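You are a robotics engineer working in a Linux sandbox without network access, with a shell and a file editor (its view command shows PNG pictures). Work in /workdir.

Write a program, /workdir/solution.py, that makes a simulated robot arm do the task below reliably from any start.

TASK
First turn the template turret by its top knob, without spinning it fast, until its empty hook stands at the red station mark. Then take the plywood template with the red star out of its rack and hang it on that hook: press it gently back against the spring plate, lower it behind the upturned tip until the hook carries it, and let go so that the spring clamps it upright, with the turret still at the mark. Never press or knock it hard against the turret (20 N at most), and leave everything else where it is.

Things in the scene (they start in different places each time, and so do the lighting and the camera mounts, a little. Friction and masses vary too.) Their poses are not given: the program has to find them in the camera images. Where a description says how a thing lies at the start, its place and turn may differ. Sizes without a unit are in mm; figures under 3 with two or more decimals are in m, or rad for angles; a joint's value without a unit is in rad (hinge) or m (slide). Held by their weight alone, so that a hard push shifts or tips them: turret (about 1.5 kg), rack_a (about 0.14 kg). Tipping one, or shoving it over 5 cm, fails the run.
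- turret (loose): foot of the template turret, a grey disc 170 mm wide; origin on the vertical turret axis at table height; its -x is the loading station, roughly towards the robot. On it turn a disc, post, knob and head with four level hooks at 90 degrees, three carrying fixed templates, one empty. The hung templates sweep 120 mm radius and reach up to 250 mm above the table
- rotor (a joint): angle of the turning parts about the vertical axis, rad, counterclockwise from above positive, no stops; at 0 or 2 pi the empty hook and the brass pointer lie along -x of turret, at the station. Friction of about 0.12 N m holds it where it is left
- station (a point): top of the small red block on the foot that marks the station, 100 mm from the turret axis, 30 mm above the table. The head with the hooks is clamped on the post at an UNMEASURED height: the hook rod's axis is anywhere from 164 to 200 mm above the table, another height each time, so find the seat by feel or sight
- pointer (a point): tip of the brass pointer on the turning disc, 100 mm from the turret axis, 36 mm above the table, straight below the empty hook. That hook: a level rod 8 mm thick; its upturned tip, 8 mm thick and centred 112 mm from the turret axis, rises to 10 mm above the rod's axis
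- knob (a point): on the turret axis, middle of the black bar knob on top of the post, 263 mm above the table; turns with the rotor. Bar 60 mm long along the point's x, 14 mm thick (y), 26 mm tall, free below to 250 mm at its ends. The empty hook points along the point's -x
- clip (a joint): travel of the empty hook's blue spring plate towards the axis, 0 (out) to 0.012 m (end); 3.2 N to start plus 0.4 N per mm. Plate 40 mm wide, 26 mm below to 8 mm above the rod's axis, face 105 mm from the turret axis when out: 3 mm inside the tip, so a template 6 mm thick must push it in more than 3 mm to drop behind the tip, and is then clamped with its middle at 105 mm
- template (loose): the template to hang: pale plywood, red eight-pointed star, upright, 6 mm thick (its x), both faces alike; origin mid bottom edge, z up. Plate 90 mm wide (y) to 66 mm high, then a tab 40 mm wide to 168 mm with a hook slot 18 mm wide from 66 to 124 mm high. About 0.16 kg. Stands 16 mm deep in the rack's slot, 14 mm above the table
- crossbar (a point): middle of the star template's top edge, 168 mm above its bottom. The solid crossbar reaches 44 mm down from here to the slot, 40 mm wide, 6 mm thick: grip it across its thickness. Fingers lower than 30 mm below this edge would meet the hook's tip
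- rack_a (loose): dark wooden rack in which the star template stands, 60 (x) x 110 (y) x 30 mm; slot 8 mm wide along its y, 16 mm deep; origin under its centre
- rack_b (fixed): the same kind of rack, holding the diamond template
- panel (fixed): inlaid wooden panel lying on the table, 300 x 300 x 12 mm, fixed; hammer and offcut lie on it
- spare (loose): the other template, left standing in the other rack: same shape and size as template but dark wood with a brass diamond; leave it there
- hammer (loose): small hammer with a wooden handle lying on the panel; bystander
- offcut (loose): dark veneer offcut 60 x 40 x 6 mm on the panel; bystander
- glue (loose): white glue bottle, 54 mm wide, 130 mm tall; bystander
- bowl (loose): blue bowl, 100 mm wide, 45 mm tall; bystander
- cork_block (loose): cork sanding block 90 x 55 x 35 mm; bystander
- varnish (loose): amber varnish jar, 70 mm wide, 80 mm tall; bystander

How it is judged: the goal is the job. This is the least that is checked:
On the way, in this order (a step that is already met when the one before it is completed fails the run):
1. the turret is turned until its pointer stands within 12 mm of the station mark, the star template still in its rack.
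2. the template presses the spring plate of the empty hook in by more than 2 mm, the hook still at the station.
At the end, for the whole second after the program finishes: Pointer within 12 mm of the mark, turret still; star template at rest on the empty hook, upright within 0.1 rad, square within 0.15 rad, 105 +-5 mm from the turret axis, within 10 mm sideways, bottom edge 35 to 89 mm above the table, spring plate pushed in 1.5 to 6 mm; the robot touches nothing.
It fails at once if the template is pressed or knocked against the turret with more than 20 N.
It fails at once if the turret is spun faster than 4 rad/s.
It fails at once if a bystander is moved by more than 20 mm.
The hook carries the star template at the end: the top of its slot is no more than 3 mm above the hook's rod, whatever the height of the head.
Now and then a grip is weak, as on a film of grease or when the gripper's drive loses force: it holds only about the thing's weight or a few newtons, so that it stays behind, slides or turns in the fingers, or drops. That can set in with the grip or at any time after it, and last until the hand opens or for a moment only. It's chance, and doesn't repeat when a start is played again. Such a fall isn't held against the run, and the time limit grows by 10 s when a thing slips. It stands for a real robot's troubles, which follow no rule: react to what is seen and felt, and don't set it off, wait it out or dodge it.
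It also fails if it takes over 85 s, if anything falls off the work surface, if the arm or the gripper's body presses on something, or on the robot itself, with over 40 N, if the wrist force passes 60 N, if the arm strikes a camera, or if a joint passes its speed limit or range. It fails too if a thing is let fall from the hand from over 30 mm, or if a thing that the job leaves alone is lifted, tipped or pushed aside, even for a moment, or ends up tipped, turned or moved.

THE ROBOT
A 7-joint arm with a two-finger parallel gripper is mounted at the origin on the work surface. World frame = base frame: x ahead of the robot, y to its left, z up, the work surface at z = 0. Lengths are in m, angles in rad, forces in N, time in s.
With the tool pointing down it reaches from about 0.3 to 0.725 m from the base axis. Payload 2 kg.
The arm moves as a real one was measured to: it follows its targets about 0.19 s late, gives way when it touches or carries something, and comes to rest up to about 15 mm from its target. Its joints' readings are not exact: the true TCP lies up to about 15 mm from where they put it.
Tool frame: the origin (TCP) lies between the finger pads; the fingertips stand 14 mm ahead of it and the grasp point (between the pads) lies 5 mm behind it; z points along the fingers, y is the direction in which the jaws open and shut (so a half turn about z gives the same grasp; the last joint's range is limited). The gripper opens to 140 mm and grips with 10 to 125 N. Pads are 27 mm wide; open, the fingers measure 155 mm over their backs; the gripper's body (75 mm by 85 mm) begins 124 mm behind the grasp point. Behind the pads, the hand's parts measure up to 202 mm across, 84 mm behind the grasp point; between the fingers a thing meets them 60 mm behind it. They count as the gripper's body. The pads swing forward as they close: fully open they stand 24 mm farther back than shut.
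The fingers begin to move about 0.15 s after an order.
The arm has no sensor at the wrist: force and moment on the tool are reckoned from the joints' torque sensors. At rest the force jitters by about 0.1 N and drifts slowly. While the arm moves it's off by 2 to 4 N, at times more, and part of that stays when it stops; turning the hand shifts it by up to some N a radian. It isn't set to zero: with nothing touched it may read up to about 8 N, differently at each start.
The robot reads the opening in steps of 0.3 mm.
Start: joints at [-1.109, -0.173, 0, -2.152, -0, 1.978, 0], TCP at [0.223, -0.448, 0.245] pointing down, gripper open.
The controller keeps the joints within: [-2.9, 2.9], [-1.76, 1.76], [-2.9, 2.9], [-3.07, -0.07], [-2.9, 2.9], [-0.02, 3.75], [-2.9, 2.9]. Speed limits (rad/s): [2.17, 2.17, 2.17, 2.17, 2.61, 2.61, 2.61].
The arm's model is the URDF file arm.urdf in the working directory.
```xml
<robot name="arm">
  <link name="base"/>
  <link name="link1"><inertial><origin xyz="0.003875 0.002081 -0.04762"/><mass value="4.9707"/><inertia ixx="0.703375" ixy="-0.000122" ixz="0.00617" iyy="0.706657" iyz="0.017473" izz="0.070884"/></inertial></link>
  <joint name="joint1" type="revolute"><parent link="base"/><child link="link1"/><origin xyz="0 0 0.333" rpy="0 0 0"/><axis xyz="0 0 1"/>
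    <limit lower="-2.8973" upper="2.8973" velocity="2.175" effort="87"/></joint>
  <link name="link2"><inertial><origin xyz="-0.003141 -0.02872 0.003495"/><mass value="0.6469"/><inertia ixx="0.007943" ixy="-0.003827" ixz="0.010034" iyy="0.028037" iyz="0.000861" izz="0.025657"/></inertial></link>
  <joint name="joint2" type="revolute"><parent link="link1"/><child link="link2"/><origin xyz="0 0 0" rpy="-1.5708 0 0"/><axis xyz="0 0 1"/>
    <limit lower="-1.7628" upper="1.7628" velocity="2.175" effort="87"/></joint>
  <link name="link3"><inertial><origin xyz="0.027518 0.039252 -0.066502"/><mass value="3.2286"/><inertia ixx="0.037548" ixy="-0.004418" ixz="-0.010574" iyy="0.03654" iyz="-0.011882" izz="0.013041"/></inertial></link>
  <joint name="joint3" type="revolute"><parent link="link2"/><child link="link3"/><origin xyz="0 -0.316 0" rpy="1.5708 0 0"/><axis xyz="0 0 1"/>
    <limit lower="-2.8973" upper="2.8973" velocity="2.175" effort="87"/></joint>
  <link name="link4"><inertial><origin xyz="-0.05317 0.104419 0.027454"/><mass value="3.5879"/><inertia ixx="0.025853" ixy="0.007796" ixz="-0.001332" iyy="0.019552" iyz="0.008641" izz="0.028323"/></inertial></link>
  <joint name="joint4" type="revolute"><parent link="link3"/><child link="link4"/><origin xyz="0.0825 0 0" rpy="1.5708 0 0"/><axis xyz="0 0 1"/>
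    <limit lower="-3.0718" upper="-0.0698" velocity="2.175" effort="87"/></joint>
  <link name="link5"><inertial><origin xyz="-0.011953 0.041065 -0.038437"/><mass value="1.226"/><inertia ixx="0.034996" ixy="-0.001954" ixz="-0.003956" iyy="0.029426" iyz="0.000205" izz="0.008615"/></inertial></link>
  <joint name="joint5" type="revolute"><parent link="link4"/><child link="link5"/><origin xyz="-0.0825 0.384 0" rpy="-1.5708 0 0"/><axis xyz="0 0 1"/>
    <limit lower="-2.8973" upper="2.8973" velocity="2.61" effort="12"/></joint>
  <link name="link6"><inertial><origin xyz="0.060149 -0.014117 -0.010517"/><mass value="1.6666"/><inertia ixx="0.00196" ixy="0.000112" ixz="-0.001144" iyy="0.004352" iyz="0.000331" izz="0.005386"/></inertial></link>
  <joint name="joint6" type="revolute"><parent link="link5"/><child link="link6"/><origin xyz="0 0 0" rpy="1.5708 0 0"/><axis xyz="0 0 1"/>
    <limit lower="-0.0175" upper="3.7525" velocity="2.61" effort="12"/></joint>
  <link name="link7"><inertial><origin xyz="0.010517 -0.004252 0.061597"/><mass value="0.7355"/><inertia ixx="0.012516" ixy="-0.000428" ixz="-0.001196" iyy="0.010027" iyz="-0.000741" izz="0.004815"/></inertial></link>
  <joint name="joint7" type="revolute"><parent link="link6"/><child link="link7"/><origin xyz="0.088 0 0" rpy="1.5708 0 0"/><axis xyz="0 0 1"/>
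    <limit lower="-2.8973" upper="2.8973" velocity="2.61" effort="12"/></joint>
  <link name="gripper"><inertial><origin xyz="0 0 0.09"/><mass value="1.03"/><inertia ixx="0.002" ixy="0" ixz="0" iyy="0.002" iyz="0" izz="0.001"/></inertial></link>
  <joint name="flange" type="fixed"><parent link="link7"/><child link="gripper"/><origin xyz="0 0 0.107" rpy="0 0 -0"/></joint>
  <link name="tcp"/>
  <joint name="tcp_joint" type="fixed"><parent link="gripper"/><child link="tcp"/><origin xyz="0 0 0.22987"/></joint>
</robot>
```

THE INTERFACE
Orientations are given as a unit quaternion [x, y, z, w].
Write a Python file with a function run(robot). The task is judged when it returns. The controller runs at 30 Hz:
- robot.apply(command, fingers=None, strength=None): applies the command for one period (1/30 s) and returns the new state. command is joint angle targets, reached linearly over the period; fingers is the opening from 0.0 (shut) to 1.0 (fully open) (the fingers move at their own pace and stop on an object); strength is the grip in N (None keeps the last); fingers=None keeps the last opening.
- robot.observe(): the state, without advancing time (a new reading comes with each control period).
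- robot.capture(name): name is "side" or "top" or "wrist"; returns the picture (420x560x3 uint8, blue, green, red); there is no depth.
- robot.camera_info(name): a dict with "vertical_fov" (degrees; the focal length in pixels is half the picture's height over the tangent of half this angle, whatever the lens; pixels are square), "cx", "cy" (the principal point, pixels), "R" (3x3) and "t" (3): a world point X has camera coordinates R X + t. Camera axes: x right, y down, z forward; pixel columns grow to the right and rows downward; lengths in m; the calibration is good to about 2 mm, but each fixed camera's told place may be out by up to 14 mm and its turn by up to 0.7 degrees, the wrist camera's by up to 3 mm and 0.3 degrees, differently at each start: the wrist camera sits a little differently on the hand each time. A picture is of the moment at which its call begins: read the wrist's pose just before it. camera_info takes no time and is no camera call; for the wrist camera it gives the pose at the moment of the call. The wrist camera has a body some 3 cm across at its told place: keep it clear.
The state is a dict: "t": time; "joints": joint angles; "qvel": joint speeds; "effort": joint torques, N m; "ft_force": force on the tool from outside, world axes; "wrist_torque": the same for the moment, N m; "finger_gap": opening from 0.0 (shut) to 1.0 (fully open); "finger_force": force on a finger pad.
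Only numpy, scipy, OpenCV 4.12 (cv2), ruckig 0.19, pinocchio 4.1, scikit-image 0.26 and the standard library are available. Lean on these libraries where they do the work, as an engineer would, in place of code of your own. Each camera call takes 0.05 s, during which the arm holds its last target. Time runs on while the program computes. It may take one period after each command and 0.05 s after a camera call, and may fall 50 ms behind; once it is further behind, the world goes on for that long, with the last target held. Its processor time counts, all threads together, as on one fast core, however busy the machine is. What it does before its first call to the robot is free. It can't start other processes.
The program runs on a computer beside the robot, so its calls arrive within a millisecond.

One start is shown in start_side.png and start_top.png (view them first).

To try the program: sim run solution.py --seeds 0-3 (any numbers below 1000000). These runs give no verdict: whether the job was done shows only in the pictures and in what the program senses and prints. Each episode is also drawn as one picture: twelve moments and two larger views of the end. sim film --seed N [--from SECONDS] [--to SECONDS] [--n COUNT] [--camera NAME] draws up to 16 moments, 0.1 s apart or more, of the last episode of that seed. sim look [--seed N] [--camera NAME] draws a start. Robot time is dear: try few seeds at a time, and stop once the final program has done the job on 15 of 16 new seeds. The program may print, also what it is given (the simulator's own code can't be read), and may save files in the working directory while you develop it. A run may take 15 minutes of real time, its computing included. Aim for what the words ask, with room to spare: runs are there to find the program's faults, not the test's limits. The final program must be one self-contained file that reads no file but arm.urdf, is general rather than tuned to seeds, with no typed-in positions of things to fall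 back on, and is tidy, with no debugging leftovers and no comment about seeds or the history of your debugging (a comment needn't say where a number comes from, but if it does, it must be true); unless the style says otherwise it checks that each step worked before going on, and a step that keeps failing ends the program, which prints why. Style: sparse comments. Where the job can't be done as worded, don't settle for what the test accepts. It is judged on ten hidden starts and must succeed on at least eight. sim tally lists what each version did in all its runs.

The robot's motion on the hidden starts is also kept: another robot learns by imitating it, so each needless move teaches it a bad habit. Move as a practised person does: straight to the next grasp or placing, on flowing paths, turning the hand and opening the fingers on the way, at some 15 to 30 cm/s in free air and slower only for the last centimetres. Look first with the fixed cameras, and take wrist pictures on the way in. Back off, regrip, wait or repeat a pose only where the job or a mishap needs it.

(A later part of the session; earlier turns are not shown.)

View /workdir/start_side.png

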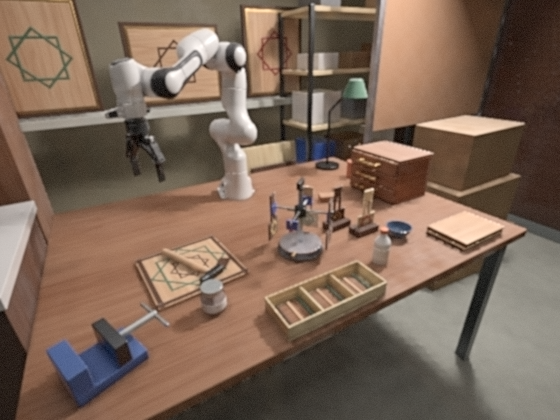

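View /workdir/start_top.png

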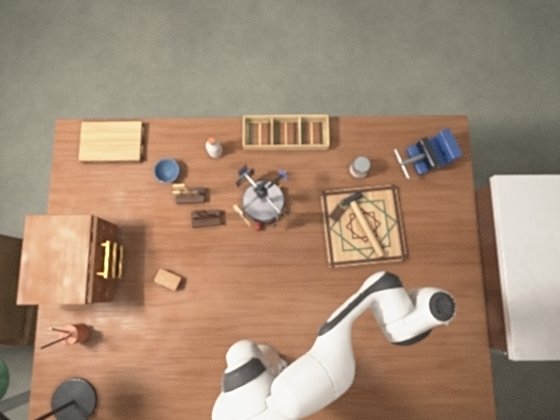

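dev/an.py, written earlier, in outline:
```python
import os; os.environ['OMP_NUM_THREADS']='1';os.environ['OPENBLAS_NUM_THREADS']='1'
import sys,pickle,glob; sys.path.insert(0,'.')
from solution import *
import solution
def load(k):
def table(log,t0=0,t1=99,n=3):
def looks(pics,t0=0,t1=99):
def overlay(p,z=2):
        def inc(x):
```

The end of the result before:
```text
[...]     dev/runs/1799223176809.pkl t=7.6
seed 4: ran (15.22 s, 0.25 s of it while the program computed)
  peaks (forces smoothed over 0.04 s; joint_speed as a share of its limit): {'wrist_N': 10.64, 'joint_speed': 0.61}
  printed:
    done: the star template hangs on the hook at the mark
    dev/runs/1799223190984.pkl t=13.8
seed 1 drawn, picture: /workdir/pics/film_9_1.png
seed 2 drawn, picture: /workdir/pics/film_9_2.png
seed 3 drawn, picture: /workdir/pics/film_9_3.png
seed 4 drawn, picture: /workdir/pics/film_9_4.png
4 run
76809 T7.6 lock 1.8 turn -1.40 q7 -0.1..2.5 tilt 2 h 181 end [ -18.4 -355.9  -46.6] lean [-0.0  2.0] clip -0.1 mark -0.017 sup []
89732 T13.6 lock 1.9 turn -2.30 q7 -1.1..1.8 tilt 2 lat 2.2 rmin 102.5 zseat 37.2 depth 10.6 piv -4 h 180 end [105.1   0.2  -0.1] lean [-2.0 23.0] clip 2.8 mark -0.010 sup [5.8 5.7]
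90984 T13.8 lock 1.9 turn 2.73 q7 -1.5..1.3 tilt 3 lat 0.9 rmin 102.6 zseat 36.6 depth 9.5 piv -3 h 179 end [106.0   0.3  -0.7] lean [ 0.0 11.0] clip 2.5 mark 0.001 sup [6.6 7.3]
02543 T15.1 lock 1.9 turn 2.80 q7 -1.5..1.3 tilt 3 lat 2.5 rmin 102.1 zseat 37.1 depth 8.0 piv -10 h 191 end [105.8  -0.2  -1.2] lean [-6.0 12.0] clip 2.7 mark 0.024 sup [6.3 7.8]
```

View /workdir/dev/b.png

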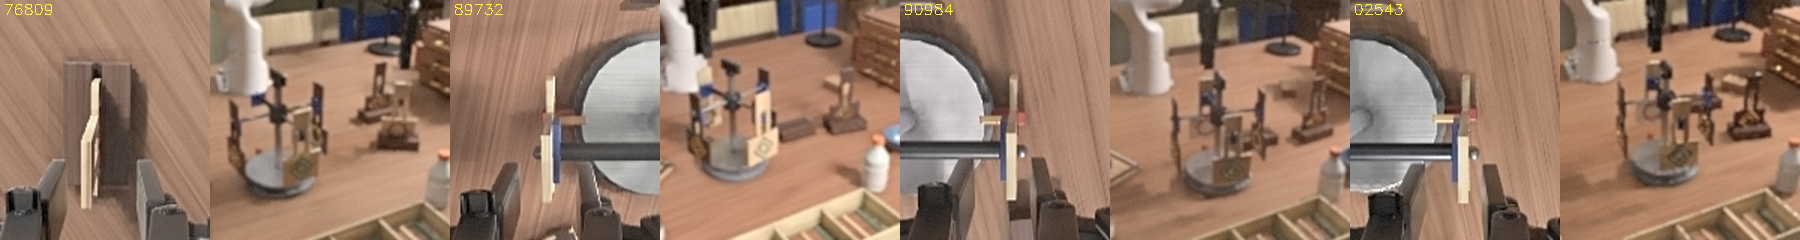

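```bash
cd /workdir; python dev/an.py dev/runs/1799223176809.pkl 0 99 300; python -c "
import sys; sys.path.insert(0,'dev')
from an import *
import an
p=load('dev/runs/1799223176809.pkl')[1]
sheet(p,[1.4,1.7,2,2.3,2.6,3,6.9,7.2,7.5],(0,0,560,330),1)"; python dev/an.py dev/runs/1799223189732.pkl 10 14 2
```

View /workdir/dev/a.png

```text
 0.33 reach_knob/glide       ref [ 223.0 -447.8  245.6] -1.11 hook [ 344.4 -296.0   63.6] beh [0.0 0.0 0.0] F [-1.3  1.2  2.3] gap 139.9 0
 0.24 pa0.42               ax [ 564.0 -148.0  182.0   -0.0] [-0.0 -0.0] rot 4.573 mk 2.885/0.07 tem [552.0 208.0 182.0] [  -0.0   -0.0 -628.0] mnt [-0.4  0.3  0.6]
 0.56                      ax [ 564.0 -148.0  182.0   -0.0] [-0.0 -0.0] rot 4.573 mk 2.885/0.07 tem [552.0 208.0 182.0] [  -0.0   -0.0 -628.0] mnt [-0.4  0.3  0.6]
 0.88                      ax [ 564.0 -148.0  182.0   -0.0] [-0.0 -0.0] rot 4.573 mk 2.885/0.07 tem [552.0 208.0 182.0] [  -0.0   -0.0 -628.0] mnt [-0.4  0.3  0.6]
 1.19                      ax [ 564.0 -148.0  182.0   -0.0] [-0.0 -0.0] rot 4.573 mk 2.885/0.07 tem [552.0 208.0 182.0] [  -0.0   -0.0 -628.0] mnt [-0.4  0.3  0.6]
 1.51                      ax [ 564.0 -148.0  182.0   -0.0] [-0.0 -0.0] rot 4.573 mk 2.885/0.07 tem [552.0 208.0 182.0] [  -0.0   -0.0 -628.0] mnt [-0.4  0.3  0.6]
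 1.82 tu0.54 ra0.47        ax [ 565.9 -133.4  178.2    0.0] [-0.0  0.0] rot 4.585 mk 3.200/0.28 tem [570.3 216.3 182.0] [  -0.0   -0.0 -566.0] mnt [-0.1  0.2  0.7]
 2.11 tu0.55 te0.34 ra0.31 ax [ 564.4 -134.6  180.1   -0.0] [-0.0 -0.0] rot 4.583 mk 3.211/0.34 tem [564.3 221.7 182.0] [  -0.0    2.0 -580.0] mnt [-0.2  0.1  1.0]
 2.42 tu0.58 ra0.30        ax [ 564.2 -134.8  180.2    0.0] [ 0.0 -0.0] rot 4.583 mk 3.205/0.39 tem [564.2 221.4 182.0] [  -0.0    2.0 -580.0] mnt [-0.2  0.1  1.1]
 2.74 tu0.57 ra0.27        ax [ 564.2 -133.7  180.2    0.0] [ 0.0 -0.0] rot 4.585 mk 3.200/0.42 tem [563.6 222.7 182.0] [  -0.0    2.0 -578.0] mnt [-0.5  0.1  1.2]
 3.06 tu0.61 ra0.25        ax [ 564.4 -132.8  180.3   -0.0] [ 0.0 -0.0] rot 4.586 mk 3.199/0.43 tem [563.3 223.8 182.0] [  -0.0    2.0 -576.0] mnt [-0.6  0.0  1.1]
 3.58 tu0.61               ax [ 564.5 -132.7  180.3   -0.0] [-0.1 -0.5] rot 4.586 mk 3.197/0.44 tem [563.3 223.9 182.0] [  -0.0    2.0 -576.0] mnt [-0.6  0.0  1.2]
 3.89 tu0.61               ax [ 564.5 -132.7  180.4   -0.0] [-0.2 -0.6] rot 4.570 mk 3.196/0.45 tem [563.3 224.0 182.0] [  -0.0    2.0 -576.0] mnt [-0.6  0.0  1.2]
 4.21 tu0.64               ax [ 564.4 -132.6  180.3   -0.0] [-0.4  0.2] rot 4.278 mk 3.195/0.45 tem [563.3 224.0 182.0] [  -0.0    2.0 -576.0] mnt [-0.6  0.0  1.2]
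 4.53 tu0.61               ax [ 564.2 -132.5  180.3   -0.0] [-0.4  1.4] rot 3.834 mk 3.193/0.45 tem [563.3 223.8 182.0] [  -0.0    2.0 -576.0] mnt [-0.4  0.0  1.2]
 4.84 tu0.60               ax [ 564.4 -132.5  180.4   -0.0] [-0.2  2.3] rot 3.401 mk 3.191/0.45 tem [563.3 223.7 182.0] [  -0.0    2.0 -576.0] mnt [-0.3  0.0  1.1]
 5.16 tu0.58               ax [ 564.7 -132.6  180.4   -0.0] [-0.3  1.1] rot 3.205 mk 3.189/0.44 tem [563.4 223.7 182.0] [  -0.0    2.0 -576.0] mnt [-0.3 -0.0  1.1]
 5.34 tu0.58               ax [ 564.8 -132.6  180.5   -0.0] [-0.5  1.0] rot 3.198 mk 3.187/0.43 tem [563.5 223.7 182.0] [  -0.0    2.0 -576.0] mnt [-0.3 -0.0  1.1]
 5.46 tu0.57               ax [ 565.2 -132.6  180.5   -0.0] [-0.0  0.0] rot 3.198 mk 3.185/0.43 tem [563.5 223.7 182.0] [  -0.0    2.0 -576.0] mnt [-0.4 -0.1  1.0]
 5.78 tu0.58               ax [ 565.2 -132.6  180.6   -0.0] [-0.0  0.0] rot 3.198 mk 3.184/0.42 tem [563.6 223.7 182.0] [  -0.0    2.0 -576.0] mnt [-0.3 -0.1  1.0]
 6.09 tu0.57               ax [ 565.2 -132.7  180.6   -0.0] [-0.0  0.0] rot 3.198 mk 3.183/0.42 tem [563.6 223.6 182.0] [  -0.0    2.0 -576.0] mnt [-0.3 -0.1  1.0]
 6.41 tu0.58               ax [ 564.9 -132.5  180.6   -0.0] [-0.1  0.0] rot 3.198 mk 3.181/0.42 tem [563.4 223.8 182.0] [  -0.0    2.0 -576.0] mnt [-0.3 -0.1  1.0]
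 6.72 tu0.35               ax [ 564.8 -132.4  180.6   -0.1] [-0.1  0.0] rot 3.198 mk 3.181/0.42 tem [563.3 224.0 182.0] [  -0.0    2.0 -576.0] mnt [-0.3 -0.1  0.9]
 7.04                      ax [ 564.8 -132.4  180.6   -0.1] [-0.1  0.0] rot 3.198 mk 3.181/0.42 tem [563.3 224.0 182.0] [  -0.0    2.0 -576.0] mnt [-0.3 -0.1  0.9]
 7.36                      ax [ 564.8 -132.4  180.6   -0.1] [-0.1  0.0] rot 3.198 mk 3.181/0.42 tem [563.3 224.0 182.0] [  -0.0    2.0 -576.0] mnt [-0.3 -0.1  0.9]
10.05 press/glide            ref [403.4  34.6 242.3] -1.49 hook [  61.1 -183.4   65.2] beh [ 0.7  0.3 -2.0] F [ 0.4  1.5 -1.5] gap 3.3 58
10.17 press/glide            ref [392.6   3.7 240.6] -1.46 hook [  86.4 -162.1   63.6] beh [-1.3  0.0 -0.7] F [ 0.5  1.1 -1.2] gap 3.3 58
10.23 press/glide            ref [387.8 -14.3 239.6] -1.44 hook [  98.9 -147.2   62.4] beh [-2.7 -1.0 -0.0] F [ 1.6  2.2 -3.4] gap 3.3 58
10.30 press/glide            ref [382.2 -39.3 238.1] -1.41 hook [ 109.6 -132.1   61.2] beh [-3.1 -1.3  0.2] F [ 1.0  1.6 -3.6] gap 3.3 58
10.42 press/glide            ref [378.0 -64.5 236.4] -1.39 hook [ 126.0 -103.3   59.3] beh [-2.9 -2.4  0.3] F [ 1.8  2.9 -2.2] gap 3.3 58
10.48 press/glide            ref [376.5 -82.1 235.3] -1.37 hook [134.3 -87.2  58.2] beh [-2.9 -2.9  0.3] F [-0.4  0.2 -0.3] gap 3.3 58
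10.60 press/glide            ref [ 378.6 -106.8  233.7] -1.35 hook [146.6 -59.2  56.3] beh [-2.5 -2.4  0.1] F [-0.3  0.1 -3.8] gap 3.3 58
10.67 press/glide            ref [ 383.1 -115.4  233.1] -1.34 hook [151.9 -42.7  55.2] beh [-2.6 -3.2 -0.1] F [ 1.7  2.1 -2.9] gap 3.3 58
10.73 press/glide            ref [ 393.1 -119.7  232.7] -1.34 hook [155.3 -28.2  54.1] beh [-2.8 -3.7  0.1] F [ 1.6  3.2 -2.8] gap 3.3 58
10.85 press/glide            ref [ 403.8 -117.9  232.7] -1.34 hook [154.1  -9.2  52.8] beh [-2.7 -4.5  0.4] F [ 1.3  2.6 -2.0] gap 3.3 58
10.92 press/glide            ref [ 409.2 -116.6  232.7] -1.34 hook [149.5  -3.3  52.4] beh [-2.4 -4.8  0.5] F [ 2.0  3.0 -3.1] gap 3.3 58
11.03 press/glide            ref [ 414.7 -115.4  232.7] -1.34 hook [137.3  -0.3  52.3] beh [-0.3 -2.8  0.5] F [ 1.0  2.5 -3.0] gap 3.3 58
11.10 press/glide            ref [ 417.3 -114.9  232.6] -1.34 hook [130.8  -0.9  52.2] beh [ 1.6 -1.1  0.4] F [ 1.1  2.0 -3.7] gap 3.3 58
11.17 press/glide            ref [ 420.9 -114.1  232.6] -1.34 hook [126.0  -1.8  52.0] beh [2.9 0.6 0.5] F [ 1.0  3.1 -3.0] gap 3.3 58
11.28 press/glide            ref [ 424.5 -113.3  232.4] -1.34 hook [120.9  -2.4  51.8] beh [2.9 2.3 0.6] F [ 2.4  4.0 -3.4] gap 3.3 58
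11.35 press/glide            ref [ 427.1 -112.7  232.4] -1.34 hook [118.9  -2.0  51.8] beh [2.1 2.2 0.6] F [ 2.2  3.4 -3.6] gap 3.3 58
11.47 press/glide            ref [ 431.7 -111.6  232.3] -1.34 hook [115.3  -0.6  52.1] beh [0.5 1.2 0.2] F [ 2.1  3.9 -2.9] gap 3.3 58
11.53 press/glide            ref [ 434.0 -111.0  232.2] -1.34 hook [113.0  -0.1  52.3] beh [ 0.1  0.5 -0.0] F [ 2.0  4.3 -2.8] gap 3.3 58
11.60 press/glide            ref [ 435.7 -110.6  232.1] -1.34 hook [109.8   0.2  52.6] beh [-0.2  0.2 -0.3] F [ 3.0  3.3 -3.8] gap 3.3 58
11.72 press/glide            ref [ 435.9 -110.5  232.0] -1.34 hook [104.3   0.4  52.9] beh [ 1.9  0.0 -0.9] F [ 7.0  4.7 -2.8] gap 3.3 59
11.78 lower/glide            ref [ 435.9 -110.5  231.9] -1.34 hook [102.9   0.5  52.9] beh [ 2.0 -0.2 -1.0] F [ 7.5  3.6 -2.5] gap 3.3 59
11.90 lower/glide            ref [ 435.9 -110.5  229.4] -1.34 hook [102.5   0.5  52.8] beh [ 1.4 -0.2 -1.1] F [ 8.2  3.9 -1.9] gap 3.3 59
11.97 lower/glide            ref [ 435.9 -110.5  226.9] -1.34 hook [102.5   0.5  52.8] beh [ 1.0 -0.2 -1.4] F [ 8.1  4.0 -1.8] gap 3.3 59
12.03 lower/glide            ref [ 435.9 -110.5  223.3] -1.34 hook [102.6   0.5  52.6] beh [ 0.8 -0.2 -2.1] F [ 7.7  4.8 -0.4] gap 3.3 59
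12.15 lower/glide            ref [ 435.9 -110.5  219.6] -1.34 hook [102.8   0.4  51.2] beh [ 0.4 -0.2 -4.1] F [7.1 4.9 0.3] gap 3.3 59
12.22 lower/glide            ref [ 435.9 -110.5  216.9] -1.34 hook [102.9   0.4  49.2] beh [ 0.3 -0.2 -4.8] F [6.7 4.2 1.1] gap 3.3 59
12.33 lower/glide            ref [ 435.9 -110.4  212.4] -1.34 hook [103.0   0.4  44.0] beh [ 0.2 -0.2 -4.5] F [6.7 4.5 2.5] gap 3.3 59
12.40 lower/glide            ref [ 435.9 -110.4  210.2] -1.34 hook [103.1   0.3  40.4] beh [ 0.1 -0.1 -3.6] F [7.0 4.4 2.1] gap 3.3 59
12.47 let_go/hold            ref [ 435.5 -110.5  211.4] -1.34 hook [102.9   0.4  37.3] beh [ 0.0 -0.1 -2.6] F [10.9  2.2 19.2] gap 3.3 61
12.53 let_go/hold            ref [ 434.9 -110.7  214.1] -1.34 hook [103.0   0.5  37.3] beh [ 0.2 -0.2 -3.8] F [ 9.2  2.6 10.9] gap 3.3 60
12.60 let_go/hold            ref [ 434.6 -110.8  215.8] -1.34 hook [103.4   0.4  37.3] beh [-0.1 -0.3 -5.2] F [4.6 3.6 5.1] gap 3.3 59
12.67 open/hold              ref [ 434.4 -110.8  216.4] -1.34 hook [103.9   0.3  37.4] beh [-0.3 -0.1 -5.2] F [3.0 3.9 3.5] gap 3.3 59
12.73 open/hold              ref [ 434.4 -110.8  216.4] -1.34 hook [104.0   0.3  37.4] beh [-0.1 -0.1 -4.0] F [2.9 3.9 3.7] gap 3.3 59
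12.80 open/hold              ref [ 434.4 -110.8  216.4] -1.34 hook [104.1   0.2  37.3] beh [ 0.2 -0.1 -2.8] F [4.4 4.8 1.4] gap 5.6 13
12.87 open/hold              ref [ 434.4 -110.8  216.4] -1.34 hook [104.7  -0.0  37.2] beh [-0.3  0.2 -1.8] F [1.2 3.1 1.7] gap 21.4 0
12.98 hang_template/glide    ref [ 434.4 -110.8  217.5] -1.34 hook [104.2   0.0  37.2] beh [-0.2  0.2 -1.2] F [1.0 3.3 1.2] gap 28.0 0
13.05 hang_template/glide    ref [ 434.4 -110.8  220.9] -1.34 hook [104.2   0.0  37.2] beh [-0.1  0.2 -1.0] F [1.3 3.4 1.3] gap 28.0 0
13.12 hang_template/glide    ref [ 434.4 -110.8  231.5] -1.34 hook [104.2   0.0  37.2] beh [-0.1  0.3 -0.6] F [1.3 3.4 0.9] gap 28.0 0
13.23 hang_template/glide    ref [ 434.4 -110.8  248.1] -1.34 hook [103.8   0.3  40.6] beh [0.3 0.1 1.6] F [ 2.1  2.9 -0.7] gap 28.0 0
13.30 hang_template/glide    ref [ 434.4 -110.8  260.1] -1.34 hook [103.5   0.5  46.0] beh [ 0.7 -0.1  3.1] F [ 1.2  2.3 -2.3] gap 28.0 0
13.42 hang_template/glide    ref [ 434.4 -110.8  273.1] -1.34 hook [103.3   0.5  63.3] beh [ 0.8 -0.2  3.6] F [ 1.4  3.2 -1.2] gap 28.0 0
13.48 hang_template/glide    ref [ 434.4 -110.8  275.7] -1.34 hook [102.8   0.8  75.1] beh [ 0.9 -0.1  1.8] F [0.1 1.7 0.0] gap 28.0 0
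13.55 hang_template/glide    ref [ 434.4 -110.8  276.4] -1.34 hook [102.5   0.9  85.1] beh [ 1.3 -0.4 -0.5] F [-0.3  1.8 -0.3] gap 28.0 0
10.08 te0.74               ax [536.1 -85.1 180.4  -0.0] [-0.3  0.0] rot 3.379 mk 3.368/0.39 tem [-0.1  0.5  9.6] [  -3.0   -1.0 1574.0] mnt [-1.9  0.5  1.5]
10.30 te0.76               ax [536.1 -85.1 180.4  -0.0] [-0.3  0.0] rot 3.379 mk 3.368/0.39 tem [-0.2  0.5  9.9] [  -3.0   -1.0 1575.0] mnt [-2.0  0.5  1.5]
10.52 tu0.60 te0.78        ax [535.8 -86.4 180.4  -0.0] [-0.4  0.0] rot 3.377 mk 3.368/0.39 tem [-0.1  0.5  9.8] [  -3.0   -1.0 1575.0] mnt [-2.0  0.5  1.5]
10.73 tu0.54 te0.79        ax [536.0 -86.4 180.4  -0.0] [-0.3  0.0] rot 3.376 mk 3.367/0.38 tem [-0.1  0.5  9.5] [  -3.0   -1.0 1575.0] mnt [-2.0  0.5  1.5]
10.95 tu0.55 te0.77        ax [536.1 -86.6 180.3  -0.0] [-0.3  0.0] rot 3.376 mk 3.366/0.38 tem [-0.2  0.5  9.9] [  -3.0   -2.0 1576.0] mnt [-2.0  0.5  1.5]
11.17 tu0.55 te0.80        ax [536.2 -86.6 180.3  -0.0] [-0.3  0.0] rot 3.376 mk 3.365/0.37 tem [-0.3  0.5 10.1] [  -3.0   -2.0 1576.0] mnt [-2.0  0.5  1.5]
11.38 tu0.59 te0.80        ax [536.2 -86.5 180.3   0.3] [ 0.3 -1.0] rot 3.375 mk 3.365/0.37 tem [-0.3  0.5 10.3] [  -3.0   -1.0 1576.0] mnt [-2.0  0.4  1.5]
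11.60 tu0.56 te0.79        ax [536.2 -86.5 180.3   0.3] [ 0.0 -0.9] rot 3.374 mk 3.365/0.37 tem [-0.3  0.6 10.3] [  -4.0   -1.0 1576.0] mnt [-2.0  0.4  1.6]
11.82 tu0.53 te0.82        ax [536.2 -86.6 180.3   5.2] [-0.2  0.1] rot 3.373 mk 3.365/0.37 tem [-0.4  0.6 10.5] [  -4.0   10.0 1576.0] mnt [-2.0  0.5  1.6]
12.03 tu0.53 te0.83        ax [536.2 -86.6 180.3   5.2] [-0.2 -0.7] rot 3.373 mk 3.365/0.36 tem [-0.4  0.6 10.4] [  -4.0   10.0 1576.0] mnt [-2.0  0.5  1.6]
12.25 tu0.53 te0.83        ax [536.2 -86.6 180.2   5.1] [-0.2 -1.0] rot 3.373 mk 3.365/0.36 tem [-0.4  0.6 10.6] [  -4.0   10.0 1576.0] mnt [-2.1  0.5  1.6]
12.90 tu0.61 te0.71        ax [535.7 -86.6 180.2   2.9] [-0.0 -0.1] rot 3.373 mk 3.365/0.36 tem [ 434.9 -110.7  227.9] [ -0.0  28.0 249.0] mnt [-2.1  0.4  1.6]
13.12 tu0.60 te0.44        ax [535.8 -86.4 180.2   2.8] [-0.0 -0.2] rot 3.374 mk 3.365/0.35 tem [ 434.8 -110.6  227.8] [ -0.0  25.0 249.0] mnt [-2.1  0.4  1.6]
13.33 tu0.61 te0.51        ax [535.8 -86.4 180.2   2.8] [-0.0 -0.2] rot 3.374 mk 3.365/0.35 tem [ 434.7 -110.5  227.9] [ -1.0  24.0 249.0] mnt [-2.1  0.4  1.7]
13.55 tu0.58 te0.57        ax [535.8 -86.4 180.2   2.8] [-0.1 -0.2] rot 3.374 mk 3.365/0.35 tem [ 434.6 -110.4  228.0] [ -2.0  23.0 247.0] mnt [-2.1  0.4  1.8]
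```

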